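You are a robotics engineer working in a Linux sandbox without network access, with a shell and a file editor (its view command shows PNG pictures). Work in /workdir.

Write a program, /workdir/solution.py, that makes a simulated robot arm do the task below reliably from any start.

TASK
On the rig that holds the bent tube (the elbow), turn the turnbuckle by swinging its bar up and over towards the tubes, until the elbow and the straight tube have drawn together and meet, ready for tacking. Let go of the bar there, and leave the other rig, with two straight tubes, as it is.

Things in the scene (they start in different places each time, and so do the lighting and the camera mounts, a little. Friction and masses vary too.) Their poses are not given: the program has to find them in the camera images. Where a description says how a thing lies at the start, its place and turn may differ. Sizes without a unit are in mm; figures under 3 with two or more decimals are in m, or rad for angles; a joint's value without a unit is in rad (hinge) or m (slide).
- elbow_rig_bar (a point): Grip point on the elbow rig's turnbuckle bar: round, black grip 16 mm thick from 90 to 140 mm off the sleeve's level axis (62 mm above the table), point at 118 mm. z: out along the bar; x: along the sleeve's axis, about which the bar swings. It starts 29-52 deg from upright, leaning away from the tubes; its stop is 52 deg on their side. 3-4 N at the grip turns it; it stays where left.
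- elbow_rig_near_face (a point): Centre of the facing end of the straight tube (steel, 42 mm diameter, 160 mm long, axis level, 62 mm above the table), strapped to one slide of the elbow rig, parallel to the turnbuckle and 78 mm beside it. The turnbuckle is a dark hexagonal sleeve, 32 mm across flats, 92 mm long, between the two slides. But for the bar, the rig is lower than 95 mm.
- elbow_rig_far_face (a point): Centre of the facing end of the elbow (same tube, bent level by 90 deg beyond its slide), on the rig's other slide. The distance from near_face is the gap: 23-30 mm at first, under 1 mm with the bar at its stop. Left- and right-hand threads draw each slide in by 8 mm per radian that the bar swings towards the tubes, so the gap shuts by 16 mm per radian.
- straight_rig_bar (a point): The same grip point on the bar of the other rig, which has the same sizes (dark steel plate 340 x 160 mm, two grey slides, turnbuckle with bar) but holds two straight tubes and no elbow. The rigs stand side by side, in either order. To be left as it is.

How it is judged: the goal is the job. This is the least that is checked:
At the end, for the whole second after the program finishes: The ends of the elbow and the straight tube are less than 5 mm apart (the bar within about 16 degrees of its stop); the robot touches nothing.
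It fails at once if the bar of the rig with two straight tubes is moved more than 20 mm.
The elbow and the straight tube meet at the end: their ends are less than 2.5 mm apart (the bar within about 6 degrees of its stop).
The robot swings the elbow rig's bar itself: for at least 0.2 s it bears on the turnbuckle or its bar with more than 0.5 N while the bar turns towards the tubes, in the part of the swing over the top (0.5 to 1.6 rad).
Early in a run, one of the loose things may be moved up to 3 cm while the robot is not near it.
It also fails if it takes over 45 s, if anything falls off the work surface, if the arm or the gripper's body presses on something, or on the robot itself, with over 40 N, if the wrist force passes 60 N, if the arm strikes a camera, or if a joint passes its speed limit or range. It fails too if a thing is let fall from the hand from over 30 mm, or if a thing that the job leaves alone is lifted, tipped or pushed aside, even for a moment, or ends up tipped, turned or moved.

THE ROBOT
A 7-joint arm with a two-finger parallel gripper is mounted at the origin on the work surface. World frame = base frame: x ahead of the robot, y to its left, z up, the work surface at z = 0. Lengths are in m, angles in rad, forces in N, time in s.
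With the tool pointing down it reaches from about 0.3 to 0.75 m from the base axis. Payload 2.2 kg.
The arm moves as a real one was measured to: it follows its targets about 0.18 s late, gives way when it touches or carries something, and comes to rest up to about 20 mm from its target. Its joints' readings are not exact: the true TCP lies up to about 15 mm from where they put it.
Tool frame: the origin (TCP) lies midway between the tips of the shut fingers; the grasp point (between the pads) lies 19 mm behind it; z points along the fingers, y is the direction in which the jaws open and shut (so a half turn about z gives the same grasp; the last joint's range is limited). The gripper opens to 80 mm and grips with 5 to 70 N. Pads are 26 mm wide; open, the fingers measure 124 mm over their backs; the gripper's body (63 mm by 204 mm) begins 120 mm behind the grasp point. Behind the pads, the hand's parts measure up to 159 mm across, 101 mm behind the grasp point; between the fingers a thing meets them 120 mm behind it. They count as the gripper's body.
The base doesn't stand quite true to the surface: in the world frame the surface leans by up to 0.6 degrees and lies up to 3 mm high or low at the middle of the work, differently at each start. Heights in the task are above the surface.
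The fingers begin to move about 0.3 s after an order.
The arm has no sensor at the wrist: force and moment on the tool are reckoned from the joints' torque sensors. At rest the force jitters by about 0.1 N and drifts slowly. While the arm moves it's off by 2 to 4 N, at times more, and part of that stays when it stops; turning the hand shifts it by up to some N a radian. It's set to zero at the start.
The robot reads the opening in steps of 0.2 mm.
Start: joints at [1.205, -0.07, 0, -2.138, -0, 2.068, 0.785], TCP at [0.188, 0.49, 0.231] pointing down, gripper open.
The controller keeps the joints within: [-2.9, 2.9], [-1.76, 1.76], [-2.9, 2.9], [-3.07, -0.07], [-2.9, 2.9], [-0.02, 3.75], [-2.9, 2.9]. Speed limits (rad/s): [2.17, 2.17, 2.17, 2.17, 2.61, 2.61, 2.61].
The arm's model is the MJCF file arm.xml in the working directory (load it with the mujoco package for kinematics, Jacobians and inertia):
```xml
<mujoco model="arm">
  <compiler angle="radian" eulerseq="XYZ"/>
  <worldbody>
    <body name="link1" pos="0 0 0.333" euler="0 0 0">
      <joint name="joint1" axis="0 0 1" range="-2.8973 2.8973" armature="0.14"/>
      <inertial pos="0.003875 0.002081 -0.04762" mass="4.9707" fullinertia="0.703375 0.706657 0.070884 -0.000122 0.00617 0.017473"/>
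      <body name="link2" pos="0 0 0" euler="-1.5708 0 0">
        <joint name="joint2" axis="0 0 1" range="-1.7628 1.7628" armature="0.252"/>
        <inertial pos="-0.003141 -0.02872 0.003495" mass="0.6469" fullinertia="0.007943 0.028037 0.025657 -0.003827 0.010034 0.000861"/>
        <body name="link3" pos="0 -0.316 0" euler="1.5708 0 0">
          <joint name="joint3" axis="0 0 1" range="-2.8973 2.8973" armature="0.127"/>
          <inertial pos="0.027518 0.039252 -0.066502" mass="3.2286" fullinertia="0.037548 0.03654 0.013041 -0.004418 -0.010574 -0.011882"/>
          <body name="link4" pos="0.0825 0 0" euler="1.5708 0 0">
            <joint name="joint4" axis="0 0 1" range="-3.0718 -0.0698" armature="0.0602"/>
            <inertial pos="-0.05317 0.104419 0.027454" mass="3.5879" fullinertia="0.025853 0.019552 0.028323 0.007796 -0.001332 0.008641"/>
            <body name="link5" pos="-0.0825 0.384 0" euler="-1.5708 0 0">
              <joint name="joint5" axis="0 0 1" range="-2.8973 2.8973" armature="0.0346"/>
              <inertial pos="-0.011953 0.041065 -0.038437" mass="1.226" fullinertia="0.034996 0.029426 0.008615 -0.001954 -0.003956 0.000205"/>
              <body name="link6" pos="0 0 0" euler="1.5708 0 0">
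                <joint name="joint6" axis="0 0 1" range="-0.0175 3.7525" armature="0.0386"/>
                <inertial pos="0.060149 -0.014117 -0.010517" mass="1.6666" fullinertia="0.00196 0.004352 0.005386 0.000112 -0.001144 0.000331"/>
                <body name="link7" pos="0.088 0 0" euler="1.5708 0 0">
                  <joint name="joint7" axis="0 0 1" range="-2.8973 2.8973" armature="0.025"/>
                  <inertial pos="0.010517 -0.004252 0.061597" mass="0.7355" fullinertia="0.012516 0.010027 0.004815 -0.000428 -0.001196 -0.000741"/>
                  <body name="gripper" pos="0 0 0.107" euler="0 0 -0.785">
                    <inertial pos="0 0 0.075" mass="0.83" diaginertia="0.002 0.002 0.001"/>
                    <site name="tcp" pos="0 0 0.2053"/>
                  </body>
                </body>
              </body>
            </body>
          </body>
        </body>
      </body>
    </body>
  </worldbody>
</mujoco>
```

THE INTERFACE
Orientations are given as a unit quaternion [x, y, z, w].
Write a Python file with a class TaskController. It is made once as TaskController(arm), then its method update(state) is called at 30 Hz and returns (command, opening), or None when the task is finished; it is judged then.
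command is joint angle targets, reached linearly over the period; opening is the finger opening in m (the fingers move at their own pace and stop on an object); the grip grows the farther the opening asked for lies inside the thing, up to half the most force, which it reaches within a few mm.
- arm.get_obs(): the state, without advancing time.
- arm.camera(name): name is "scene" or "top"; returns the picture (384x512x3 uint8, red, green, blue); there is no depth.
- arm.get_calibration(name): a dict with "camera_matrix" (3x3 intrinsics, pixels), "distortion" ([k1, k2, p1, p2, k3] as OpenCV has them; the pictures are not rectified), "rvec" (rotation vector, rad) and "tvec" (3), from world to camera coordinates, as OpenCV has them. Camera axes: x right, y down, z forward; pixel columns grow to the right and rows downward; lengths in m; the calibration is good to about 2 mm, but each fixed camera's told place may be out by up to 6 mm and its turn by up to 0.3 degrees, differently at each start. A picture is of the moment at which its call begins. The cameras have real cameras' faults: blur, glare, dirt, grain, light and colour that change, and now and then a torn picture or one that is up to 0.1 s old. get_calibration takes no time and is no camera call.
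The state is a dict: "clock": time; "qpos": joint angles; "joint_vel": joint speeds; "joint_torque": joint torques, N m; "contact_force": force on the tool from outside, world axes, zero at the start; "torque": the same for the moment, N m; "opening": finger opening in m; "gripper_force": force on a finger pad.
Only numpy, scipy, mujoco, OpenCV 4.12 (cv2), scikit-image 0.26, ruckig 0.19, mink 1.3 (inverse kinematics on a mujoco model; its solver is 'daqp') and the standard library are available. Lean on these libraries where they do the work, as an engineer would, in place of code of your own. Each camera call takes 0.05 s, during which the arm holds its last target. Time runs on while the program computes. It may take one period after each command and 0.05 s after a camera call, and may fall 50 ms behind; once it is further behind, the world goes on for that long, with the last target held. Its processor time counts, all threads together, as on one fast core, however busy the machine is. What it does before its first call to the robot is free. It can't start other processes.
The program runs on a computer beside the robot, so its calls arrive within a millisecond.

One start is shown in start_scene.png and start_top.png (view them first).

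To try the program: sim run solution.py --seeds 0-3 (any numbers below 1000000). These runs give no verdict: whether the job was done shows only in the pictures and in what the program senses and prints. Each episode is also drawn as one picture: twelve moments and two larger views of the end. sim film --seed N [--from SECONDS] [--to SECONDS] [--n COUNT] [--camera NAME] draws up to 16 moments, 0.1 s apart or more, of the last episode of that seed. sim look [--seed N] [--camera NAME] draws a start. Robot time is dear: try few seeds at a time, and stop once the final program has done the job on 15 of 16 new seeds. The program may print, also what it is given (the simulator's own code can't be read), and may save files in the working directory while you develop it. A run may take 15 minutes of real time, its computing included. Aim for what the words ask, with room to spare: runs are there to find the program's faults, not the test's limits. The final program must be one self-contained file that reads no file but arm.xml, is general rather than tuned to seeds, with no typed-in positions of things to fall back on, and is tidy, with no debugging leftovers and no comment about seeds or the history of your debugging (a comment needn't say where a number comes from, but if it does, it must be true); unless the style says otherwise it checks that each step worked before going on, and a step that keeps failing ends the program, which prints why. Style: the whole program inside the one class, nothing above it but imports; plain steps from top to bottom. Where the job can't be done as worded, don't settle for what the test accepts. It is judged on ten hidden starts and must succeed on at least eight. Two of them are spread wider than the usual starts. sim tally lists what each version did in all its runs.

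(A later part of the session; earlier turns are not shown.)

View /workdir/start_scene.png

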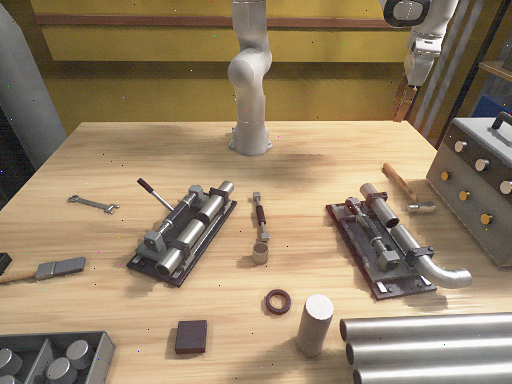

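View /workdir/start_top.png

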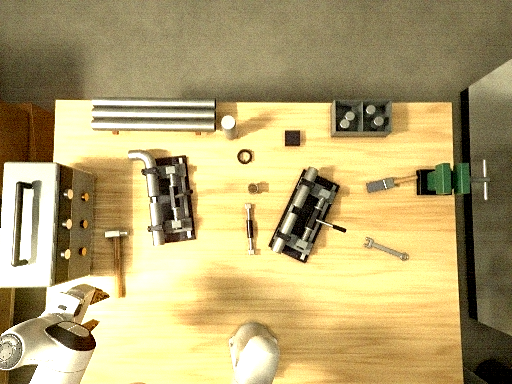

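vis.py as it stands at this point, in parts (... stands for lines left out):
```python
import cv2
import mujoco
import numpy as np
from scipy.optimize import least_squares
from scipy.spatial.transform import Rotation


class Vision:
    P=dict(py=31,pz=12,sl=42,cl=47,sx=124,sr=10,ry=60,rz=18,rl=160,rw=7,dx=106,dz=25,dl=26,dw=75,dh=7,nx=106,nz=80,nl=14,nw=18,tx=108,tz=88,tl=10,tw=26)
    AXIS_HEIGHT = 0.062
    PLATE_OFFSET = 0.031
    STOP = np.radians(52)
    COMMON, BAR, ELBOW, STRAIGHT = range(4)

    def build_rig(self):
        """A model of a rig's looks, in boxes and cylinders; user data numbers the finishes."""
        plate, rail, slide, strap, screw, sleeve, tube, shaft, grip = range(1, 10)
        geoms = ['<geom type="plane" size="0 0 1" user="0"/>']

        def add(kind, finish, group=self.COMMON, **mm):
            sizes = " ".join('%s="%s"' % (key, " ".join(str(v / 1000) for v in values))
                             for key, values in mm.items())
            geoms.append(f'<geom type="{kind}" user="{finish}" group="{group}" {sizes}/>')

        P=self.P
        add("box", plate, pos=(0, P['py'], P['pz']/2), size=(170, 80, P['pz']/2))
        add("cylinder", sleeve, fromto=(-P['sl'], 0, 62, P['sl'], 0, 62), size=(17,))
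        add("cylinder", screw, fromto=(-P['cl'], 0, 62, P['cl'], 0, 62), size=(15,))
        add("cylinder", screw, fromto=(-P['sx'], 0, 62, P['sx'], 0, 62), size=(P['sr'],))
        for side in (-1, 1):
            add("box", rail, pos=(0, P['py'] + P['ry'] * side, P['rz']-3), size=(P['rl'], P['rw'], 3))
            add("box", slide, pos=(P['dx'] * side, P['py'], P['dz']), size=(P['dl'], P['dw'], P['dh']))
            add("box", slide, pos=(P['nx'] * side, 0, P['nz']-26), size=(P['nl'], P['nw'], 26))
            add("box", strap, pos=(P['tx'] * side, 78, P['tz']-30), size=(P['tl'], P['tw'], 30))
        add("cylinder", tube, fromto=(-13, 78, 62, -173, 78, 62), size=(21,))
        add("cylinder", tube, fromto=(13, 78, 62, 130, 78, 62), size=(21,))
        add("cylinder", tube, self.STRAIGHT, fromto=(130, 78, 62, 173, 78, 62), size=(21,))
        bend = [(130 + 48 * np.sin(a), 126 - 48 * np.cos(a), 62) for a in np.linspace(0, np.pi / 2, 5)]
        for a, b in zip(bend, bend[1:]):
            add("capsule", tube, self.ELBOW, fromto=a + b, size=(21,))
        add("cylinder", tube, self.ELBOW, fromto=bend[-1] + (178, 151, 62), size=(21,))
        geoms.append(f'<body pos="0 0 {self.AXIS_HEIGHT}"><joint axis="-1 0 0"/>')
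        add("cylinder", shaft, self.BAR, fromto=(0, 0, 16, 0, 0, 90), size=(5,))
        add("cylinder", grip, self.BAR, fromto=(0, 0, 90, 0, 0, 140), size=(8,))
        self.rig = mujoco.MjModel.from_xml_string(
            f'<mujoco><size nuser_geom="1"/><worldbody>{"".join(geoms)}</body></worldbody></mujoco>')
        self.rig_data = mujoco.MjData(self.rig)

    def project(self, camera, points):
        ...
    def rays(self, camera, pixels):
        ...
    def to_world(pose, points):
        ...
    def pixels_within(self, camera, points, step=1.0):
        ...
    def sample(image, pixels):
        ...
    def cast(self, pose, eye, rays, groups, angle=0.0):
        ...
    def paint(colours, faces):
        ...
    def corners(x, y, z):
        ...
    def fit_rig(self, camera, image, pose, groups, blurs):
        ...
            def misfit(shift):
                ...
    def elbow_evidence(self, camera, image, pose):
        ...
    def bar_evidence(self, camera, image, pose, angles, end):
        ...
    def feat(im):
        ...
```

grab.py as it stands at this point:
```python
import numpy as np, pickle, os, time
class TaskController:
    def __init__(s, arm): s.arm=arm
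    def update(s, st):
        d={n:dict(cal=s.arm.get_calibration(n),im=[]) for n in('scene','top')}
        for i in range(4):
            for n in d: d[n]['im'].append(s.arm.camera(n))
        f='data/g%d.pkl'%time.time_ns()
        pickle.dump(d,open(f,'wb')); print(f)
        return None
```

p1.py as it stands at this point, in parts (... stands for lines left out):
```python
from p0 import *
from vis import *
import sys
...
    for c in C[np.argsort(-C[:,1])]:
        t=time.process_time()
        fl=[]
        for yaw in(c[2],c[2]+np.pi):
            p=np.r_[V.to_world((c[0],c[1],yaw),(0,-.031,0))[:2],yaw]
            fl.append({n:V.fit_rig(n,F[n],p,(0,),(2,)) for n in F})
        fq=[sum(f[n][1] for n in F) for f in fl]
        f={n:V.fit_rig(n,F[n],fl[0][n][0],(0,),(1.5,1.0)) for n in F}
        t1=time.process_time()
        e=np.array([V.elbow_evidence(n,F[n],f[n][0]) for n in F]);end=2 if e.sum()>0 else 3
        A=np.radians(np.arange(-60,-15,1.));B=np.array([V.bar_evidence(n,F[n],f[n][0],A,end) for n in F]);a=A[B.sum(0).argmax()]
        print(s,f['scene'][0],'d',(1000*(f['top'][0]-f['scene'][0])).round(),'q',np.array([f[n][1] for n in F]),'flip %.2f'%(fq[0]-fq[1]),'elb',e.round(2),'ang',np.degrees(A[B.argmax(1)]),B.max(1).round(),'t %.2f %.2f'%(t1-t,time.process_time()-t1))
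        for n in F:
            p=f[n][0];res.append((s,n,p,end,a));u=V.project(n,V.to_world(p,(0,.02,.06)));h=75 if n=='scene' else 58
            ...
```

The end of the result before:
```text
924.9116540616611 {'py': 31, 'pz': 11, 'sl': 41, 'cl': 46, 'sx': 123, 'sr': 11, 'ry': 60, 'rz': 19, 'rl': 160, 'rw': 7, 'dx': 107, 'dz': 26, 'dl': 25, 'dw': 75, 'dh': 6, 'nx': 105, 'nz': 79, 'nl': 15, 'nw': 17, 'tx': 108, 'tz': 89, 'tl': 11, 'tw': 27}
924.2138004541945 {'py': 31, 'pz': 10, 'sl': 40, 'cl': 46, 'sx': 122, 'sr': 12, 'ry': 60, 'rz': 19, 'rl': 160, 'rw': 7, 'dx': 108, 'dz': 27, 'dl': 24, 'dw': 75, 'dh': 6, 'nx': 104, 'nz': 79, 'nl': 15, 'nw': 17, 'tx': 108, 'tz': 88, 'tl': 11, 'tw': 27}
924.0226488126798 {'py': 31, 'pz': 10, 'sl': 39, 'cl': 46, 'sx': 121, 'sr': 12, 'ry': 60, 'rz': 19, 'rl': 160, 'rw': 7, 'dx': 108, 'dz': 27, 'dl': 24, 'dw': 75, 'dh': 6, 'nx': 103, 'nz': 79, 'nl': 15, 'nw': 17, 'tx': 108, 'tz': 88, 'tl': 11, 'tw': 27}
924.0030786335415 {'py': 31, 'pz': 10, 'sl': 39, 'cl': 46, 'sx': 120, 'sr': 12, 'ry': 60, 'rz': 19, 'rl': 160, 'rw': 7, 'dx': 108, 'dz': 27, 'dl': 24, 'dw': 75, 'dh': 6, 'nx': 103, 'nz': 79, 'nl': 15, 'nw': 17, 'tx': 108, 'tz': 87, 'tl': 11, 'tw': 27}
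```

```bash
cd /workdir; python3 - <<'E'
import re
s=open('vis.py').read()
s=re.sub(r"    P=dict.*\n","",s)
a=s.index('        P=self.P');b=s.index('        add("cylinder", tube, fromto=(-13')
s=s[:a]+'''        add("box", plate, pos=(0, 31, 5), size=(170, 80, 5))
        add("cylinder", sleeve, fromto=(-40, 0, 62, 40, 0, 62), size=(17,))
        add("cylinder", screw, fromto=(-46, 0, 62, 46, 0, 62), size=(15,))
        add("cylinder", screw, fromto=(-120, 0, 62, 120, 0, 62), size=(12,))
        for side in (-1, 1):
            add("box", rail, pos=(0, 31 + 60 * side, 16), size=(160, 7, 3))
            add("box", slide, pos=(108 * side, 31, 27), size=(24, 75, 6))
            add("box", slide, pos=(103 * side, 0, 53), size=(15, 17, 26))
            add("box", strap, pos=(108 * side, 78, 58), size=(11, 27, 30))
'''+s[b:]
open('vis.py','w').write(s)
E
sed -i 's/(0,),(1.5,1.0))/(0,),(1.5,1.0,.7,.7))/' p1.py; OMP_NUM_THREADS=1 OPENBLAS_NUM_THREADS=1 python3 p1.py | awk 'NR%2==1'
cat > exp_tail.py <<'E'

    def __init__(self, arm):
        self.arm=arm; cv2.setNumThreads(1); self.build_rig()
        self.model=mujoco.MjModel.from_xml_path('arm.xml'); self.cfg=mink.Configuration(self.model); self.fk=mink.Configuration(self.model)
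        self.task=mink.FrameTask('tcp','site',1.,.3); self.post=mink.PostureTask(self.model,[0,0,.01,0,0,0,0]); self.post.set_target(np.zeros(7))
        self.calibration={n:arm.get_calibration(n) for n in('scene','top')}
        self.g=self.run(); self.log=[]; self.shots=[]
    def update(self,st):
        self.st=st; r=next(self.g,None)
        if r is None:
            f='data/g%d.pkl'%time.time_ns(); pickle.dump(dict(log=self.log,shots=self.shots,cal=self.calibration,poses=self.poses),open(f,'wb')); print(f)
        return r
    def tool(self,q):
        self.fk.update(q); T=self.fk.get_transform_frame_to_world('tcp','site'); return T.translation().copy(),T.rotation().as_matrix()
    def shot(self,tag):
        im={n:np.median([self.arm.camera(n) for i in range(3)],0).astype(np.float32) for n in self.calibration}
        self.shots.append((tag,{n:im[n].astype(np.uint8) for n in im},self.arm.get_obs())); return im
    def step(self,p,R,k=2.):
        self.goal=(p,R); self.task.set_target(mink.SE3.from_rotation_and_translation(mink.SO3.from_matrix(R),p))
        for i in range(2): self.cfg.integrate_inplace(mink.solve_ik(self.cfg,[self.task,self.post],1.,'daqp',damping=1e-5),1.)
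        q=self.cfg.q; self.hist=self.hist[1:]+[q]
        self.bias=np.clip(self.bias+k/30*(self.hist[0]-self.st['qpos']),-.1,.1)
        self.log.append((self.st,q,self.bias.copy(),self.hist[0]))
        return q+self.bias,self.open
    def move(self,p,R,T,k=2.):
        p0,R0=self.goal; w=Rotation.from_matrix(R@R0.T).as_rotvec()
        for u in np.linspace(0,1,int(T*30)):
            u=u*u*(3-2*u); yield self.step(p0+u*(p-p0),Rotation.from_rotvec(u*w).as_matrix()@R0,k)
    def hand(self,a,tilt,back=0):
        R=Rotation.from_euler('xz',[-tilt,self.pose[2]]).as_matrix()@np.array([[0,1,0],[1,0,0],[0,0,-1.]])
        return self.to_world(self.pose,(0,.118*np.sin(a),.062+.118*np.cos(a)))+R[:,2]*(.019-back),R
    def run(self):
        q=self.st['qpos']; self.cfg.update(q); self.hist=[q]*7; self.bias=np.zeros(7); self.open=.08; self.goal=self.tool(q)
        im=self.shot('start'); F={n:self.feat(im[n]) for n in im}; out=[]
        for c in coarse(im,self.calibration)[:2]:
            p=np.r_[self.to_world(c,(0,-.031,0))[:2],c[2]]
            f={n:self.fit_rig(n,F[n],p,(0,),(2,1.5,1,.7,.7))[0] for n in F}
            out.append((sum(self.elbow_evidence(n,F[n],f[n]) for n in F),f))
        self.poses=f=max(out,key=lambda o:o[0])[1]; self.pose=(f['top']+f['scene'])/2
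        A=np.radians(np.arange(-58,-22,1.)); a=A[sum(self.bar_evidence(n,F[n],f[n],A,2) for n in F).argmax()]
        print(f,np.degrees(a),self.arm.get_obs()['clock'])
        t0=-.45; self.open=0
        yield from self.move(self.goal[0]+(0,0,.06),self.goal[1],.6)
        yield from self.move(*self.hand(a,0,.12),2.5)
        yield from self.move(*self.goal,.8); self.shot('shut'); self.open=.08
        yield from self.move(*self.goal,1.5); self.shot('open')
        for a0,a1 in((a,.05),(.05,self.STOP+.12)):
            yield from self.move(*self.hand(a0,t0),1.5); yield from self.move(*self.goal,.6); self.shot('pre'); self.open=0.
            yield from self.move(*self.goal,1.5,0); self.shot('grip')
            for u in np.linspace(0,1,90):
                u=u*u*(3-2*u)*(a1-a0); yield self.step(*self.hand(a0+u,t0+u),0.5)
            yield from self.move(*self.goal,.6,.5); self.shot('end'); self.open=.06
            yield from self.move(*self.goal,1.,0)
        yield from self.move(self.goal[0]+(0,0,.15),self.goal[1],1.5); self.shot('final')
E
(echo "import mink,pickle,time"; sed -n '1,/^if __name/p' p0.py | head -n -1; sed 's/class Vision/class TaskController/' vis.py; cat exp_tail.py) > exp.py
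cat > ren.py <<'E'
import re,os,sys
t=open('log.txt').read()
for b in re.split(r'(?m)^(?=seed \d+:)',t):
    m=re.match(r'seed (\d+):.*?(data/g\d+.pkl)',b,re.S)
    if m: os.rename(m[2],f'data/{sys.argv[1]}{m[1]}.pkl')
E
sim run exp.py --seeds 0-2 | tee log.txt; python3 ren.py e
```

```text
0 [0.539 0.309 0.209] d [16. -2. 26.] q [0.536 0.62 ] flip 0.20 elb [0.38 0.53] ang [-29. -31.] [160.  51.] t 0.24 0.04
1 [ 0.553  0.272 -0.212] d [-10.  11.   7.] q [0.782 0.734] flip 0.22 elb [-0.2 -0.4] ang [-34. -33.] [1932.   91.] t 0.23 0.05
2 [ 0.519  0.313 -0.161] d [ 8. -2.  9.] q [0.621 0.676] flip 0.25 elb [0.43 0.61] ang [-37. -37.] [860.  78.] t 0.21 0.04
3 [ 0.465  0.221 -0.208] d [-5. -3. -5.] q [0.762 0.695] flip 0.20 elb [-0.53 -0.49] ang [-42. -41.] [1653.  156.] t 0.18 0.04
4 [0.504 0.347 0.286] d [ 6. -5.  8.] q [0.643 0.591] flip 0.25 elb [0.76 0.32] ang [-39. -40.] [ 78. 131.] t 0.20 0.04
5 [ 0.571  0.258 -0.066] d [-1. -2. -2.] q [0.78  0.612] flip 0.22 elb [-0.22  0.1 ] ang [-37. -35.] [516. 139.] t 0.22 0.05
6 [0.472 0.323 0.002] d [-3. -7.  2.] q [0.476 0.714] flip 0.13 elb [0.53 0.95] ang [-48. -47.] [564. 393.] t 0.20 0.04
7 [0.538 0.287 0.273] d [ 3. -8.  6.] q [0.653 0.701] flip 0.20 elb [-0.27 -0.04] ang [-45. -44.] [117. 192.] t 0.24 0.04
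8 [0.519 0.33  0.514] d [-7.  3.  4.] q [0.67  0.683] flip 0.21 elb [0.56 0.53] ang [-40. -40.] [418. 276.] t 0.23 0.04
9 [0.536 0.214 0.278] d [ 7.  1. -4.] q [0.769 0.607] flip 0.22 elb [-0.58 -0.1 ] ang [-41. -38.] [294. 110.] t 0.20 0.04
10 [ 0.483  0.21  -0.194] d [-1. -5. -2.] q [0.687 0.692] flip 0.18 elb [0.82 0.53] ang [-29. -35.] [1820.   44.] t 0.19 0.04
11 [ 0.413  0.33  -0.263] d [-5.  4. 11.] q [0.646 0.242] flip 0.16 elb [ 0.61 -0.01] ang [-37. -37.] [1570.   29.] t 0.18 0.04
12 [0.51  0.275 0.054] d [-8.  6.  6.] q [0.821 0.745] flip 0.22 elb [-0.68 -0.51] ang [-49. -49.] [432. 434.] t 0.20 0.04
13 [ 0.571  0.263 -0.132] d [ 6. -0.  7.] q [0.77  0.706] flip 0.25 elb [-0.18  0.09] ang [-45. -42.] [1271.  272.] t 0.21 0.04
14 [0.557 0.24  0.423] d [-3.  1.  0.] q [0.777 0.687] flip 0.23 elb [-0.19 -0.09] ang [-33. -33.] [172. 314.] t 0.24 0.05
15 [ 0.464  0.16  -0.479] d [-6.  2.  3.] q [0.734 0.74 ] flip 0.18 elb [0.62 0.68] ang [-29. -28.] [3045.  167.] t 0.19 0.04
seed 0: ran (28.43 s, 0.83 s of it while the program computed)
  peaks (forces smoothed over 0.04 s; joint_speed as a share of its limit): {'wrist_N': 16.23, 'joint_speed': 0.33}
  printed:
    {'scene': array([0.53856975, 0.31062879, 0.21994136]), 'top': array([0.55391964, 0.30657831, 0.22988113])} -29.000000000000004 1.1333
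    data/g1799188329238101018.pkl
seed 1: ran (28.44 s, 0.84 s of it while the program computed)
  peaks (forces smoothed over 0.04 s; joint_speed as a share of its limit): {'wrist_N': 21.83, 'joint_speed': 0.72}
  printed:
    {'scene': array([ 0.50099553, -0.25570044, -0.13451864]), 'top': array([ 0.48850397, -0.24711408, -0.13361234])} -50.0 1.1417
    data/g1799188328609781696.pkl
seed 2: ran (28.37 s, 0.77 s of it while the program computed)
  peaks (forces smoothed over 0.04 s; joint_speed as a share of its limit): {'wrist_N': 23.75, 'joint_speed': 0.82}
  printed:
    {'scene': array([ 0.51893106,  0.31322148, -0.16111391]), 'top': array([ 0.52703885,  0.31046521, -0.15684984])} -37.0 1.0667
    data/g1799188327271459295.pkl
seed 0 drawn, picture: /workdir/pics/film_21_0.png
seed 1 drawn, picture: /workdir/pics/film_21_1.png
seed 2 drawn, picture: /workdir/pics/film_21_2.png
3 run
```

View /workdir/pics/film_21_0.png

```bash
cd /workdir; cat > an.py <<'E'
import pickle,numpy as np,cv2,mujoco,sys
from vis import *
np.set_printoptions(precision=1,suppress=True,linewidth=200)
m=mujoco.MjModel.from_xml_path('arm.xml');d=mujoco.MjData(m)
def fk(q):
    d.qpos[:]=q;mujoco.mj_kinematics(m,d);return d.site_xpos[0].copy(),d.site_xmat[0].reshape(3,3).copy()
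V=Vision()
if __name__=='__main__':
 rows=[]
 for s in range(3):
    D=pickle.load(open(f'data/e{s}.pkl','rb'));V.calibration=D['cal'];pose=(D['poses']['top']+D['poses']['scene'])/2;Rz=Rotation.from_euler('z',pose[2]).as_matrix()
    if s>0:
      for st,q,b,qd in D['log'][::10]:
        p,R=fk(st['qpos']);pd,Rd=fk(qd);g=(p-.019*R[:,2]-(pose[0],pose[1],.062))@Rz
        print('%.1f'%st['clock'],'ang %.0f'%np.degrees(np.arctan2(g[1],g[2])),'err',1000*(p-pd)@Rz,np.degrees(Rotation.from_matrix(R@Rd.T).as_rotvec()@Rz),'F',st['contact_force']@Rz,'b',(b*1000).round(),'o %.1f %.0f'%(st['opening']*1000,st['gripper_force']))
    t=[]
    for tag,im,st in [D['shots'][i] for i in(1,2,4,8,9)]:
        p,R=fk(st['qpos']);u=V.project('scene',V.to_world(pose,(0,0,.2)));h=70
        px=(np.stack(np.meshgrid(*[np.linspace(-h,h,400)]*2),-1)+u).astype(np.float32)
        o=cv2.remap(im['scene'],px,None,cv2.INTER_CUBIC)
        for k in(0,.019,.06,.1):cv2.circle(o,tuple(((V.project('scene',p-k*R[:,2])-u+h)*399/2/h).round().astype(int).tolist()),2,(0,255,0),-1)
        t.append(o)
    rows.append(np.hstack(t))
 cv2.imwrite('z.png',np.vstack(rows)[...,::-1])
E
python3 an.py
```

View /workdir/z.png

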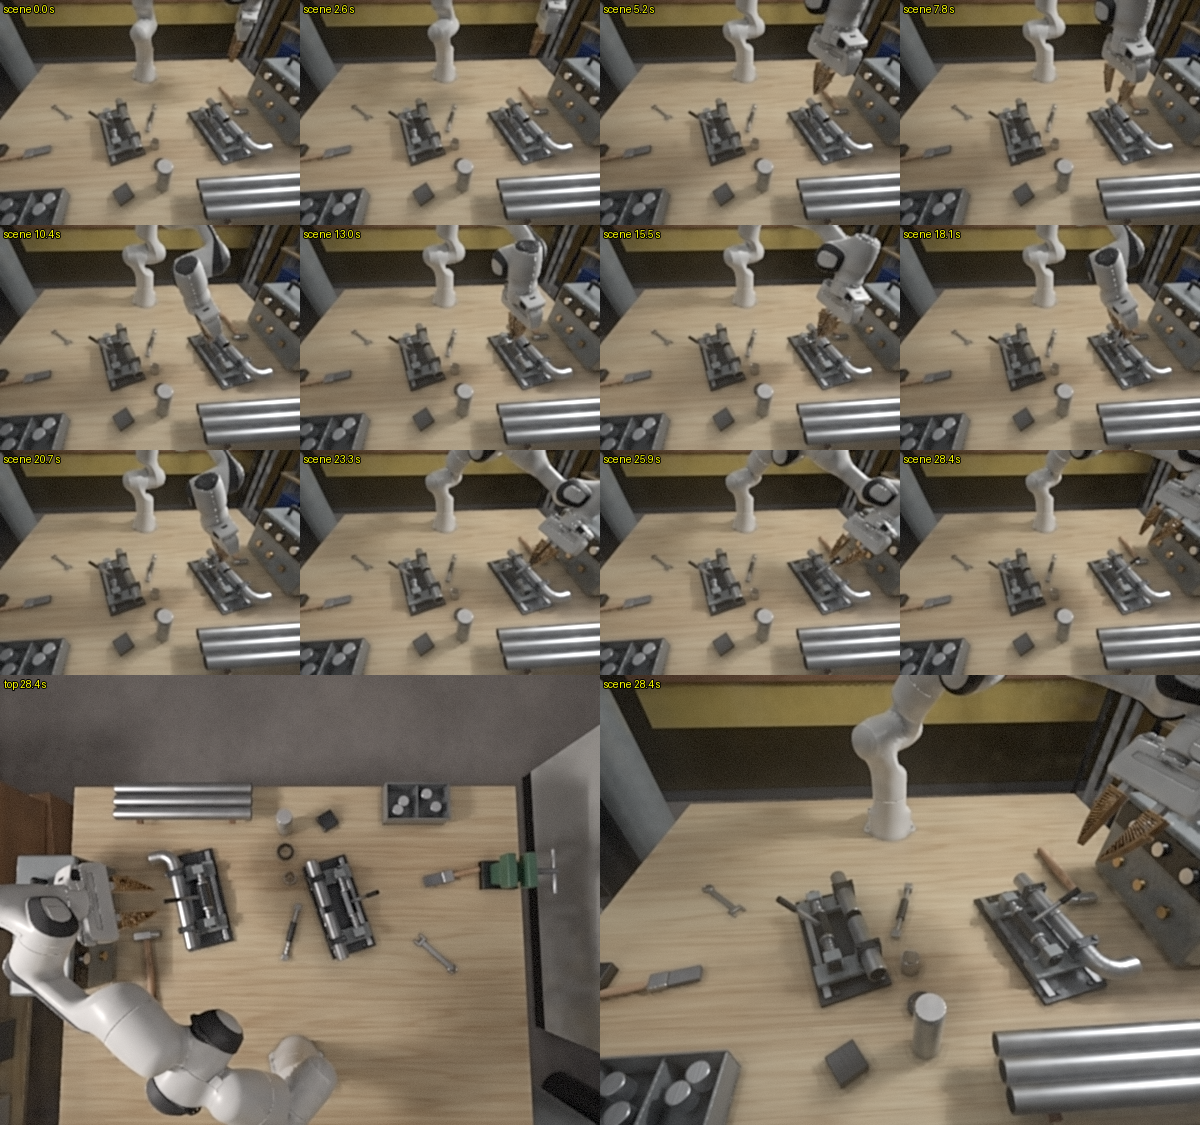

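```text
0.0 ang 75 err [0. 0. 0.] [0. 0. 0.] F [0. 0. 0.] b [0. 0. 0. 0. 0. 0. 0.] o 80.5 0
1.5 ang 75 err [ 0.2  1.1 -7.1] [ 0.1 -0.   0. ] F [ 0.  -0.1 -0.6] b [ 0. -1. -0.  1.  0. -3. -0.] o 79.4 0
1.8 ang 72 err [ 0.9  3.8 -9.6] [ 0.1 -0.   0. ] F [-0.8  0.9  0.1] b [  0. -14.  -0.   9.   0. -22.  -0.] o 48.1 0
2.1 ang 70 err [-2.3  8.6  5.9] [ 0.2 -0.  -0.4] F [-1.3  1.7  0.1] b [ -2. -18.   0.   3.  -0. -25.  -3.] o 14.8 0
2.5 ang 69 err [ 4.3 13.   0.4] [-1.3  0.6 -0.4] F [-0.2  2.3 -0.9] b [ -7. -51.   1. -37.  -0.  -9. -13.] o 0.5 0
2.8 ang 64 err [ 3.6  2.5 -0.6] [-0.4  1.  -0.2] F [0.8 1.6 0.4] b [ -9. -86.   6. -71.  -2.   6. -13.] o 0.5 0
3.1 ang 55 err [-13.3  -3.9  -3.1] [ 0.6 -0.   0. ] F [ 0.6  2.1 -0.5] b [-15. -78.  15. -62.  -3.   7. -12.] o 0.5 0
3.5 ang 37 err [-27.1   1.4   3.4] [-0.2 -2.2 -0.1] F [0.5 1.8 0.5] b [-18.  -9.  19. -11.  -4.   9. -12.] o 0.5 0
3.8 ang 9 err [-14.8   8.    3.4] [-0.4 -0.8  0.1] F [ 0.4  2.  -0.2] b [-15.  64.  13.  48.  -4.   3. -15.] o 0.5 0
4.1 ang -21 err [  4.9  -3.2 -20. ] [ 0.1  0.4 -0. ] F [ 1.7  1.1 -0.9] b [-12.  66.   7.  66.  -3. -11. -17.] o 0.5 0
4.5 ang -29 err [ 12.6 -10.1 -16.5] [ 0.1  0.3 -0.1] F [ 0.1  0.9 -1.1] b [ -6.  27.   3.  50.  -1. -31. -17.] o 0.5 0
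4.8 ang -27 err [10.5 -7.6 -1.6] [0.  0.2 0. ] F [ 0.8  1.8 -0.1] b [ -0.  -9.  -0.  15.   0. -29. -16.] o 0.5 0
5.4 ang -25 err [ 2.  -1.3  1.8] [0.1 0.4 0.2] F [1.3 1.8 1.1] b [  3. -27.  -3. -13.   2. -17. -14.] o 0.5 0
5.8 ang -25 err [-0.5  0.1  0.7] [0.2 0.6 0.2] F [0.9 1.6 1. ] b [  6. -35.  -7. -26.   3.  -5. -13.] o 9.7 0
6.1 ang -24 err [-2.7  1.4  0.8] [0.3 0.7 0.2] F [0.5 1.6 0.7] b [  9. -37. -10. -33.   5.   7. -12.] o 42.7 0
6.4 ang -24 err [-3.   1.5  0.8] [0.2 0.6 0.2] F [0.  1.8 0.7] b [ 11. -37. -13. -37.   6.  19. -11.] o 76.0 0
6.8 ang -25 err [-1.5  0.3  0.2] [0.  0.3 0.2] F [0.5 1.9 0.7] b [ 13. -37. -15. -38.   7.  26.  -9.] o 80.1 0
7.4 ang -25 err [-1.1 -0.1  0.4] [-0.1  0.1  0.1] F [0.8 1.8 1.1] b [ 13. -36. -15. -38.   9.  27.  -8.] o 80.1 0
7.7 ang -25 err [-3.5  5.3  7.6] [-0.7 -0.4 -0.2] F [1.6 1.4 1.7] b [  5. -24. -10. -28.  13.  26. -16.] o 80.1 0
8.1 ang -33 err [-6.9  1.2  0.2] [-1.  -0.6 -0.3] F [0.3 1.7 0.3] b [ -6.   2.  -2.   1.  16.  12. -21.] o 80.1 0
8.4 ang -45 err [-2.3 -3.8 -4.5] [-1.1 -0.5 -0.4] F [ 0.7  0.3 -1.4] b [-13.  19.   6.  32.  17. -17. -19.] o 80.1 0
8.7 ang -53 err [ 1.5 -3.6 -5.1] [-0.3 -0.1 -0.1] F [ 0.7 -0.3 -2.1] b [-17.  19.  12.  39.  17. -32. -17.] o 80.1 0
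9.1 ang -52 err [ 4.8 -1.9 -2.5] [ 0.2 -0.2  0.2] F [ 0.7 -0.1 -1.9] b [-17.   7.  13.  28.  16. -33. -14.] o 80.1 0
9.7 ang -51 err [ 4.9 -1.6 -2.2] [ 0.2 -0.1  0.3] F [ 0.6 -0.1 -1.7] b [-17.   2.  12.  22.  15. -31. -14.] o 80.1 0
10.0 ang -51 err [ 4.9 -1.6 -2.2] [ 0.2 -0.1  0.3] F [ 0.6 -0.2 -1.7] b [-17.   2.  12.  22.  15. -31. -14.] o 64.4 0
10.4 ang -51 err [ 4.9 -1.6 -2.2] [ 0.2 -0.1  0.3] F [ 0.6 -0.1 -1.7] b [-17.   2.  12.  22.  15. -31. -14.] o 31.0 0
10.7 ang -51 err [ 0.7 -1.3 -2.1] [0.8 0.3 0.1] F [-1.3  0.4 -4.7] b [-17.   2.  12.  22.  15. -31. -14.] o 13.3 35
11.0 ang -51 err [ 0.7 -1.3 -2.1] [0.8 0.3 0.1] F [-1.1  0.7 -4.7] b [-17.   1.  12.  21.  15. -31. -13.] o 13.3 35
11.7 ang -51 err [ 0.7 -1.6 -2.5] [1.1 0.3 0.1] F [-1.4  0.1 -4.7] b [-16.  -2.  12.  17.  14. -28. -13.] o 13.3 35
12.0 ang -50 err [ 0.9 -4.4 -5.8] [2.8 0.2 0.7] F [-1.9 -1.3 -5. ] b [-13.  -9.  12.   9.  12. -21.  -9.] o 13.3 35
12.3 ang -44 err [ 1.6 -4.8 -5.3] [2.3 0.6 0.7] F [-2.6 -1.8 -4. ] b [ -9. -18.  11.  -1.   8. -12.  -4.] o 13.3 35
12.7 ang -36 err [ 2.7 -5.  -4.7] [1.6 0.7 0.4] F [-2.4 -0.5 -2.5] b [ -6. -25.  11. -10.   6.  -5.   0.] o 13.3 35
13.0 ang -27 err [ 4.  -4.9 -4.4] [1.  0.6 0.1] F [ 0.4 -2.9 -3.8] b [ -3. -32.  10. -18.   3.   0.   4.] o 13.3 35
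13.3 ang -18 err [ 5.2 -4.7 -4.4] [ 0.5  0.4 -0. ] F [ 2.7 -2.  -4.7] b [ -2. -37.  10. -23.   2.   2.   7.] o 13.3 35
13.7 ang -10 err [ 6.1 -4.2 -4.8] [0.3 0.1 0. ] F [ 4.8 -2.2 -6. ] b [  0. -42.   9. -27.   0.   2.   9.] o 13.3 35
14.0 ang -3 err [ 7.1 -4.  -5.3] [ 0.4 -0.4  0.3] F [ 3.9 -2.1 -5.5] b [  2. -46.   8. -31.  -0.   0.  10.] o 13.3 35
14.3 ang 1 err [ 7.5 -3.3 -5.7] [ 0.7 -0.8  0.7] F [ 4.9 -2.7 -6.2] b [  5. -49.   8. -32.  -0.  -5.  12.] o 13.3 35
14.7 ang 1 err [ 7.6 -2.9 -5.8] [ 0.6 -0.8  0.8] F [ 5.7 -2.7 -7.6] b [  8. -52.   7. -32.  -0. -12.  14.] o 13.3 35
15.3 ang 2 err [ 7.5 -2.4 -5.8] [ 0.6 -0.8  0.8] F [ 6.7 -3.4 -8.9] b [ 10. -53.   7. -33.  -0. -16.  16.] o 13.3 35
15.6 ang 2 err [ 6.4 -1.4 -4.4] [ 0.4 -0.6  0.7] F [ 0.3  2.5 -0.5] b [ 10. -53.   7. -33.  -0. -16.  16.] o 19.3 0
16.0 ang 6 err [2.5 6.1 6.4] [-0.1 -0.7  0.9] F [-0.5  3.5  0.3] b [ 10. -53.   7. -33.  -0. -16.  16.] o 52.2 0
16.3 ang 6 err [1.2 6.2 5.8] [-0.1 -0.6  0.9] F [-0.4  3.5  0.5] b [  9. -50.   6. -30.   0. -17.  16.] o 60.1 0
16.6 ang 7 err [-3.   9.   1.7] [-0.4 -0.4 -0.6] F [0.3 4.5 1.1] b [  2. -38.   3. -23.   3. -17.  10.] o 60.1 0
17.0 ang 6 err [-9.7  5.9 -0.5] [-0.2  0.8 -0.7] F [0.3 2.1 0.3] b [ -8. -28.   1. -10.   8.  -4. -14.] o 60.1 0
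17.3 ang 2 err [-7.3 -1.8  8.2] [-1.  -1.1 -0.2] F [ 0.9  0.9 -0.5] b [ -8.  -4.   1.  13.  13. -12. -21.] o 60.1 0
17.6 ang 2 err [-2.7 -1.7  2.9] [-0.9 -0.7 -0. ] F [ 0.5  0.3 -1.5] b [ -8.  21.   2.  37.  18. -25. -22.] o 60.1 0
18.0 ang 1 err [ 4.4 -3.8 -5.6] [ 0.1 -0.1  0.1] F [ 0.7  0.7 -1.9] b [ -9.  19.   4.  38.  20. -34. -19.] o 60.1 0
18.3 ang 2 err [ 5.6 -2.2 -3.4] [ 0.4 -0.   0.3] F [ 0.9 -0.3 -1.4] b [ -8.   2.   4.  22.  17. -32. -14.] o 60.1 0
18.9 ang 2 err [ 5.6 -2.  -3.3] [ 0.4 -0.   0.3] F [ 0.7 -0.3 -1.4] b [ -8.   2.   4.  22.  17. -32. -14.] o 60.1 0
19.3 ang 2 err [ 5.6 -2.  -3.3] [ 0.4 -0.   0.3] F [ 0.6 -0.3 -1.5] b [ -8.   2.   4.  22.  17. -32. -14.] o 31.0 0
19.6 ang 2 err [ 2.3 -1.4 -3.3] [0.8 0.4 0.4] F [ 0.5 -2.  -4.7] b [ -8.   2.   4.  22.  17. -32. -14.] o 13.3 35
19.9 ang 2 err [ 2.3 -1.4 -3.3] [0.8 0.4 0.4] F [ 0.3 -2.4 -4.8] b [ -8.   2.   4.  22.  17. -32. -14.] o 13.3 35
20.6 ang 2 err [ 2.3 -1.4 -3.3] [0.8 0.4 0.4] F [ 0.3 -2.4 -4.9] b [ -8.   0.   4.  20.  17. -30. -14.] o 13.3 35
20.9 ang 2 err [ 2.3 -3.6 -3. ] [1.8 0.4 0.6] F [-0.5 -3.9 -4.6] b [ -7.  -5.   4.  14.  15. -26. -12.] o 13.3 35
21.2 ang 6 err [ 2.7 -5.  -3.1] [2.3 0.8 1.1] F [-0.8 -3.3 -3.8] b [ -4. -13.   5.   5.  13. -17.  -6.] o 13.3 35
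21.6 ang 14 err [ 3.8 -4.8 -3.9] [1.6 0.9 0.9] F [ 0.4 -2.7 -3.4] b [ -1. -21.   5.  -4.  10.  -9.  -0.] o 13.3 35
21.9 ang 23 err [ 5.2 -5.3 -4.8] [0.9 0.8 0.5] F [ 1.4 -3.2 -4.5] b [  1. -28.   5. -12.   8.  -4.   5.] o 13.3 35
22.2 ang 33 err [ 6.5 -6.4 -5.5] [0.5 0.6 0.2] F [ 5.2 -4.2 -5.6] b [  3. -34.   5. -18.   6.  -2.   9.] o 13.3 35
22.6 ang 40 err [  7.5 -10.4  -2.8] [ 0.2 -0.2 -0. ] F [ 9.6 -6.6 -8.7] b [  5. -39.   6. -23.   5.  -2.  13.] o 13.3 35
22.9 ang 48 err [  8.7 -11.7  -1.6] [ 0.5 -1.1 -0. ] F [ 9.8 -7.7 -6.7] b [  9. -42.   6. -26.   5.  -6.  15.] o 13.3 35
23.2 ang 48 err [  9.1 -17.8   7. ] [ 0.4 -1.9 -0.2] F [ 11.9 -10.7  -1.9] b [ 15. -42.   7. -26.   7. -12.  18.] o 13.3 35
23.6 ang 48 err [  9.3 -20.2  11.1] [-0.1 -1.7 -0.1] F [ 11.8 -11.8  -0.1] b [ 20. -40.   8. -26.  10. -17.  20.] o 13.3 35
23.9 ang 48 err [  9.2 -20.2  11.1] [-0.3 -1.6 -0.1] F [ 12.5 -13.    0.1] b [ 25. -37.  10. -27.  13. -21.  23.] o 13.3 35
24.5 ang 48 err [  9.1 -20.2  11.1] [-0.5 -1.4 -0. ] F [ 12.7 -13.8   0.3] b [ 27. -36.  10. -27.  14. -22.  23.] o 13.3 35
24.9 ang 60 err [ 1.  10.1  3.1] [ 0.1 -0.5  0.9] F [1.3 4.3 1.2] b [ 27. -36.  10. -27.  14. -22.  23.] o 32.4 0
25.2 ang 63 err [-2.2 19.2  0.7] [ 0.1 -0.3  1.2] F [1.9 4.3 1. ] b [ 27. -36.  10. -27.  14. -22.  23.] o 59.4 0
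25.5 ang 63 err [-2.4 18.1  0.7] [ 0.  -0.3  1.1] F [1.9 4.8 0.6] b [ 13. -31.   7. -21.  14. -21.  16.] o 60.1 0
25.9 ang 56 err [-4.2  6.6 -8.8] [-0.1 -0.3 -0.7] F [ 1.4  4.8 -0.2] b [  1. -30.   3. -12.  16. -23.  -3.] o 60.1 0
26.2 ang 40 err [-1.   0.2 -3.3] [-0.1 -0.2 -0.7] F [1.5 5.2 0. ] b [ -2. -36.   2.  -8.  19. -26. -23.] o 60.1 0
26.5 ang 29 err [-2.2 -2.9  2. ] [ 0.1 -0.3 -0.3] F [1.5 2.8 0.2] b [  3. -33.   1.  -4.  19. -28. -27.] o 60.1 0
0.0 ang 34 err [0. 0. 0.] [0. 0. 0.] F [0. 0. 0.] b [0. 0. 0. 0. 0. 0. 0.] o 80.5 0
1.4 ang 34 err [ 0.2  1.1 -7.1] [ 0.1 -0.  -0. ] F [ 0.5  0.2 -1. ] b [ 0. -1.  0.  1. -0. -3.  0.] o 79.4 0
1.7 ang 29 err [ 0.8  3.8 -9.6] [ 0.1 -0.  -0. ] F [-0.9 -0.  -0.3] b [  0. -14.   0.   9.  -0. -22.   0.] o 48.1 0
2.1 ang 26 err [-3.1  3.5  5.2] [ 0.4 -0.1 -0.4] F [-0.3 -0.4 -0.9] b [ -1. -14.   0.   8.  -0. -27.  -3.] o 14.8 0
2.4 ang 23 err [-0.2  5.7  2. ] [-0.5  0.2 -0.5] F [0.2 0.1 0.5] b [ -7. -23.   0.  -9.  -0. -19. -13.] o 0.5 0
2.7 ang 15 err [ 0.2 -2.9  0.8] [-1.3  0.7 -0.3] F [ 1.4 -0.1  0.1] b [ -7. -38.   2. -29.  -1.  -1. -16.] o 0.5 0
3.1 ang 6 err [-2.6 -4.8  1.9] [-0.4  0.4 -0.1] F [-0.3 -0.7 -0.2] b [ -7. -39.   4. -36.  -2.  18. -16.] o 0.5 0
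3.4 ang -4 err [-6.7 -8.   2.4] [ 0.4 -0.2 -0.1] F [ 1.4  0.1 -0.1] b [ -8. -22.   6. -22.  -3.  21. -16.] o 0.5 0
3.7 ang -13 err [-7.  -6.2 -0.5] [ 0.3 -0.2 -0. ] F [-0.2 -0.6 -0.2] b [-10.   5.   8.   9.  -3.  12. -15.] o 0.5 0
4.1 ang -17 err [ 1.  -0.3 -2.5] [ 0.3 -0.3 -0.1] F [ 1.8 -0.4  0.1] b [-11.  16.  10.  26.  -4.   2. -15.] o 0.5 0
4.4 ang -18 err [ 6.7  3.3 -3.2] [ 0.3 -0.5 -0. ] F [1.6 0.2 0.9] b [-12.  10.  12.  26.  -4. -10. -15.] o 0.5 0
4.7 ang -17 err [ 5.8  4.8 -2.3] [ 0.3 -0.5  0.1] F [1.7 0.6 1.4] b [-13.   1.  13.  20.  -4. -22. -14.] o 0.5 0
5.4 ang -18 err [ 3.2  3.  -2.5] [ 0.  -0.   0.1] F [1.7 0.6 1. ] b [-14.  -9.  13.  13.  -4. -28. -13.] o 0.5 0
5.7 ang -18 err [ 2.2  2.3 -1. ] [-0.   0.   0.1] F [1.5 0.5 1.1] b [-14. -17.  13.   6.  -4. -29. -12.] o 9.7 0
6.0 ang -18 err [1.7 1.5 1.2] [-0.  -0.   0.1] F [1.  0.5 1.3] b [-15. -23.  13.  -2.  -4. -27. -11.] o 42.7 0
6.4 ang -18 err [1.7 1.2 1.4] [-0.   0.   0.1] F [1.2 0.5 1.1] b [-15. -26.  13.  -9.  -4. -23. -10.] o 76.0 0
6.7 ang -18 err [1.7 1.1 1.4] [-0.   0.   0.1] F [1.2 0.4 1.1] b [-15. -30.  13. -16.  -4. -20.  -9.] o 80.1 0
7.3 ang -18 err [ 0.4 -0.4  0.7] [-0.3  0.2  0. ] F [0.7 0.9 1.1] b [-15. -33.  14. -22.  -4. -16.  -8.] o 80.1 0
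7.7 ang -20 err [-1.  -1.9  2.7] [-1.2  0.6  0.1] F [ 0.3  0.1 -0.1] b [-17. -38.  14. -35.   6.   5. -15.] o 80.1 0
8.0 ang -25 err [ 0.4 -1.3 -0.9] [-0.4  0.4  0.2] F [ 0.8 -0.8  0.4] b [-17. -45.  14. -47.  12.  21. -18.] o 80.1 0
8.3 ang -33 err [-4.5 -5.   1.7] [-0.1  0.  -0. ] F [ 0.4 -0.7 -0.6] b [-15. -42.  14. -45.  14.  25. -17.] o 80.1 0
8.7 ang -38 err [-5.8 -6.4  2.7] [-0.3 -0.1 -0.2] F [ 0.8 -1.1 -0.2] b [-12. -23.  14. -27.  19.  26. -20.] o 80.1 0
9.0 ang -40 err [-5.4 -5.9 -1.9] [-0.3  0.  -0.3] F [ 1.  -1.1 -0.6] b [-10. -10.  14. -10.  22.  22. -22.] o 80.1 0
9.6 ang -38 err [-1.4 -2.4 -0.3] [-0.1 -0.2 -0.2] F [ 0.2 -1.5 -0.3] b [ -9.  -6.  13.  -4.  22.  20. -22.] o 80.1 0
10.0 ang -38 err [-1.3 -2.4 -0.3] [-0.1 -0.2 -0.2] F [ 0.2 -1.5 -0.4] b [ -9.  -6.  13.  -4.  22.  20. -22.] o 64.4 0
10.3 ang -38 err [-1.3 -2.4 -0.3] [-0.1 -0.2 -0.2] F [ 0.2 -1.6 -0.4] b [ -9.  -6.  13.  -4.  22.  20. -22.] o 31.0 0
10.6 ang -38 err [ 6.5 -2.3 -0.3] [-0.1 -1.1 -0.6] F [-0.7 -3.8  2.1] b [ -9.  -6.  13.  -4.  22.  20. -22.] o 13.3 35
11.0 ang -38 err [ 6.5 -2.2 -0.2] [-0.1 -1.1 -0.6] F [-0.7 -3.6  2.3] b [ -9.  -6.  13.  -4.  22.  19. -22.] o 13.3 35
11.6 ang -38 err [ 6.5 -2.5 -0.5] [ 0.1 -1.1 -0.6] F [-0.6 -4.4  2.5] b [ -9.  -6.  13.  -3.  22.  15. -21.] o 13.3 35
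11.9 ang -37 err [ 6.5 -4.4 -1.7] [ 0.9 -1.4  0.1] F [ 0.8 -3.9  1.6] b [ -7.  -6.  12.  -2.  17.  11. -14.] o 13.3 35
12.3 ang -32 err [ 6.6 -4.5 -1. ] [ 0.9 -1.6  0.1] F [ 3.9 -3.5 -1.6] b [-4. -6. 11.  1. 12.  5. -7.] o 13.3 35
12.6 ang -27 err [ 6.7 -5.3 -0.5] [ 0.9 -1.4  0.1] F [ 4.1 -4.7 -1.9] b [-1. -4. 10.  5.  9. -1. -0.] o 13.3 35
12.9 ang -20 err [ 6.8 -6.2  0. ] [ 0.9 -1.3  0.2] F [ 4.7 -5.5 -1. ] b [ 2. -3.  9.  9.  7. -8.  4.] o 13.3 35
13.3 ang -14 err [ 6.9 -6.7  0.7] [ 0.8 -1.2  0.2] F [ 4.8 -5.  -0.5] b [  6.  -0.   7.  13.   7. -14.   8.] o 13.3 35
13.6 ang -8 err [ 7.  -6.9  1.4] [ 0.6 -1.1  0.3] F [ 5.5 -5.3 -0.6] b [  9.   3.   6.  17.   8. -19.  10.] o 13.3 35
13.9 ang -3 err [ 7.1 -6.6  1.9] [ 0.2 -1.   0.3] F [ 6.9 -5.4 -0.5] b [ 12.   5.   6.  21.  10. -24.  12.] o 13.3 35
14.3 ang -0 err [ 7.1 -5.7  2.1] [-0.1 -0.9  0.3] F [ 6.2 -5.2  0.2] b [ 14.   7.   5.  24.  13. -27.  12.] o 13.5 35
14.6 ang 1 err [ 7.  -4.9  2.1] [-0.3 -0.7  0.2] F [ 5.8 -5.3  0.8] b [ 16.   8.   5.  24.  16. -28.  13.] o 13.5 35
15.2 ang 1 err [ 7.  -4.7  2.1] [-0.3 -0.7  0.2] F [ 6.2 -5.4  0.8] b [ 17.   8.   5.  24.  18. -28.  13.] o 13.5 35
15.6 ang 1 err [ 5.1 -2.8  1.6] [-0.2 -0.6  0.2] F [ 2.4 -1.2  0.6] b [ 17.   8.   5.  24.  18. -28.  13.] o 19.6 1
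15.9 ang 8 err [-7.4  9.6 -1.9] [0.2 0.2 1.1] F [-0.4  1.4 -0.1] b [ 17.   8.   5.  24.  18. -28.  13.] o 52.4 0
16.2 ang 8 err [-7.7  9.9 -2.1] [0.2 0.2 1.1] F [-0.2  1.   0.2] b [ 13.   7.   5.  24.  17. -29.  14.] o 60.1 0
16.6 ang 8 err [-6.9  9.2 -2.8] [-0.9  0.8  0. ] F [-0.6  1.1  0.1] b [  3.   1.   3.  17.  14. -24.  12.] o 60.1 0
16.9 ang 9 err [ 7.6 12.1 -4.6] [-0.8  0.8 -1. ] F [-0.1 -0.5  0.4] b [ -5. -36.   1. -32.  14.   6.  -6.] o 60.1 0
17.2 ang 4 err [ 4.1  1.8 -0.2] [-0.2  0.6 -0.4] F [ 0.2  0.1 -0.8] b [ -5. -63.   1. -71.  14.  26. -14.] o 60.1 0
17.6 ang -1 err [-5.2 -7.3 -0.7] [-0.4  0.1 -0.3] F [ 0.3 -0.6 -1.1] b [ -3. -60.   2. -67.  15.  31. -17.] o 60.1 0
17.9 ang -1 err [-5.6 -8.5 -1.5] [-0.5 -0.  -0.3] F [ 0.2 -0.5 -0.6] b [ -3. -44.   3. -46.  21.  26. -21.] o 60.1 0
18.2 ang -1 err [-5.3 -7.8 -0.9] [-0.2 -0.1 -0.3] F [ 0.4 -0.5 -0.2] b [ -2. -29.   4. -24.  22.  20. -22.] o 60.1 0
18.9 ang -0 err [-3.3 -6.3  1.7] [-0.1 -0.3 -0.3] F [-0.2 -0.1 -0.2] b [ -2. -29.   4. -24.  22.  20. -22.] o 60.1 0
19.2 ang -0 err [-3.1 -6.2  1.8] [-0.  -0.4 -0.3] F [ 3.1  0.8 -2. ] b [ -2. -29.   4. -24.  22.  20. -22.] o 31.0 2
19.5 ang 0 err [ 5.5 -5.9  1.9] [ 0.1 -1.4 -1. ] F [ 0.4 -2.3  0.8] b [ -2. -29.   4. -24.  22.  20. -22.] o 13.0 35
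19.9 ang 0 err [ 5.5 -5.9  1.9] [ 0.  -1.4 -1. ] F [ 0.3 -2.2  0.9] b [ -2. -29.   4. -24.  22.  20. -22.] o 13.0 35
20.5 ang 0 err [ 5.5 -5.8  1.9] [ 0.  -1.4 -1. ] F [ 0.3 -2.3  0.9] b [ -2. -28.   5. -23.  22.  17. -22.] o 13.0 35
20.8 ang 0 err [ 5.4 -8.1  2.3] [ 0.9 -1.7 -0.5] F [ 2.5 -2.6 -0.8] b [ -1. -25.   5. -19.  20.  12. -19.] o 13.3 35
21.2 ang 4 err [ 5.5 -8.8  2.9] [ 1.2 -1.8 -0.3] F [ 3.9 -2.6 -1.5] b [  1. -21.   5. -12.  15.   4. -12.] o 13.3 35
21.5 ang 11 err [ 5.6 -9.3  3.8] [ 1.3 -1.5 -0. ] F [ 5.7 -3.7 -1.3] b [  3. -16.   5.  -5.  12.  -3.  -6.] o 13.0 35
21.8 ang 19 err [  5.9 -10.    4.9] [ 1.3 -1.3  0.3] F [ 7.4 -5.  -1.3] b [  6. -11.   6.   3.  10. -10.  -0.] o 13.0 35
22.2 ang 28 err [  6.3 -10.3   6. ] [ 1.1 -1.1  0.5] F [ 7.4 -4.1  0.3] b [  8.  -4.   6.  11.  10. -17.   4.] o 13.0 35
22.5 ang 37 err [  6.5 -10.3   6.9] [ 0.7 -0.9  0.7] F [ 7.9 -5.4  0. ] b [ 11.   3.   6.  20.  11. -23.   7.] o 13.0 35
22.8 ang 43 err [  6.3 -12.7  10.5] [-0.2 -0.7  0.8] F [ 7.4 -7.2  5.2] b [ 13.  10.   6.  29.  13. -28.  10.] o 13.3 35
23.2 ang 43 err [  5.8 -19.   20. ] [-1.4 -0.3  0.4] F [  6.6 -10.5  10.6] b [ 15.  20.   7.  40.  16. -29.  13.] o 13.3 35
23.5 ang 43 err [  5.2 -21.4  24.3] [-2.7 -0.8 -0.6] F [  4.7 -13.8  15.8] b [ 16.  30.   8.  51.  20. -26.  15.] o 13.5 35
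23.8 ang 44 err [  5.  -21.4  24.3] [-3.  -0.7 -0.7] F [  3.6 -15.7  16.9] b [ 16.  36.  11.  53.  25. -17.  16.] o 13.5 35
24.5 ang 44 err [  5.  -21.3  24.2] [-3.  -0.6 -0.7] F [  3.5 -16.3  17.9] b [ 16.  37.  11.  53.  27. -14.  17.] o 13.5 35
24.8 ang 59 err [-7.4  1.3 -0.1] [-0.5  0.8  0.5] F [ 0.   0.2 -0.5] b [ 16.  37.  11.  53.  27. -14.  17.] o 32.4 0
25.1 ang 66 err [-17.7  10.3 -12.2] [-0.3  1.3  0.9] F [ 1.  -0.2 -0. ] b [ 16.  37.  11.  53.  27. -14.  17.] o 59.4 0
25.5 ang 66 err [-16.2  11.5 -10. ] [0.  1.1 0.8] F [-0.1  0.3 -1.1] b [ 7. 22.  8. 37. 22. -7. 16.] o 60.1 0
25.8 ang 58 err [ -6.    9.3 -11.4] [ 1.1  0.3 -0.4] F [ 0.8  0.5 -1.3] b [-1.  4.  3. 21. 13. -8. 11.] o 60.1 0
26.1 ang 39 err [ 3.7 13.2  1.1] [-0.1  0.7 -0.6] F [-11.3 -16.2  -6.4] b [ 1. -7. -4.  6.  3. -7. -3.] o 60.1 0
26.5 ang 25 err [  0.1 -11.1  -0.4] [-2.4  2.4 -1.7] F [ 1.  -0.1 -1.8] b [ 6. -3. -8. 11. -2. -8. -9.] o 60.1 0
```

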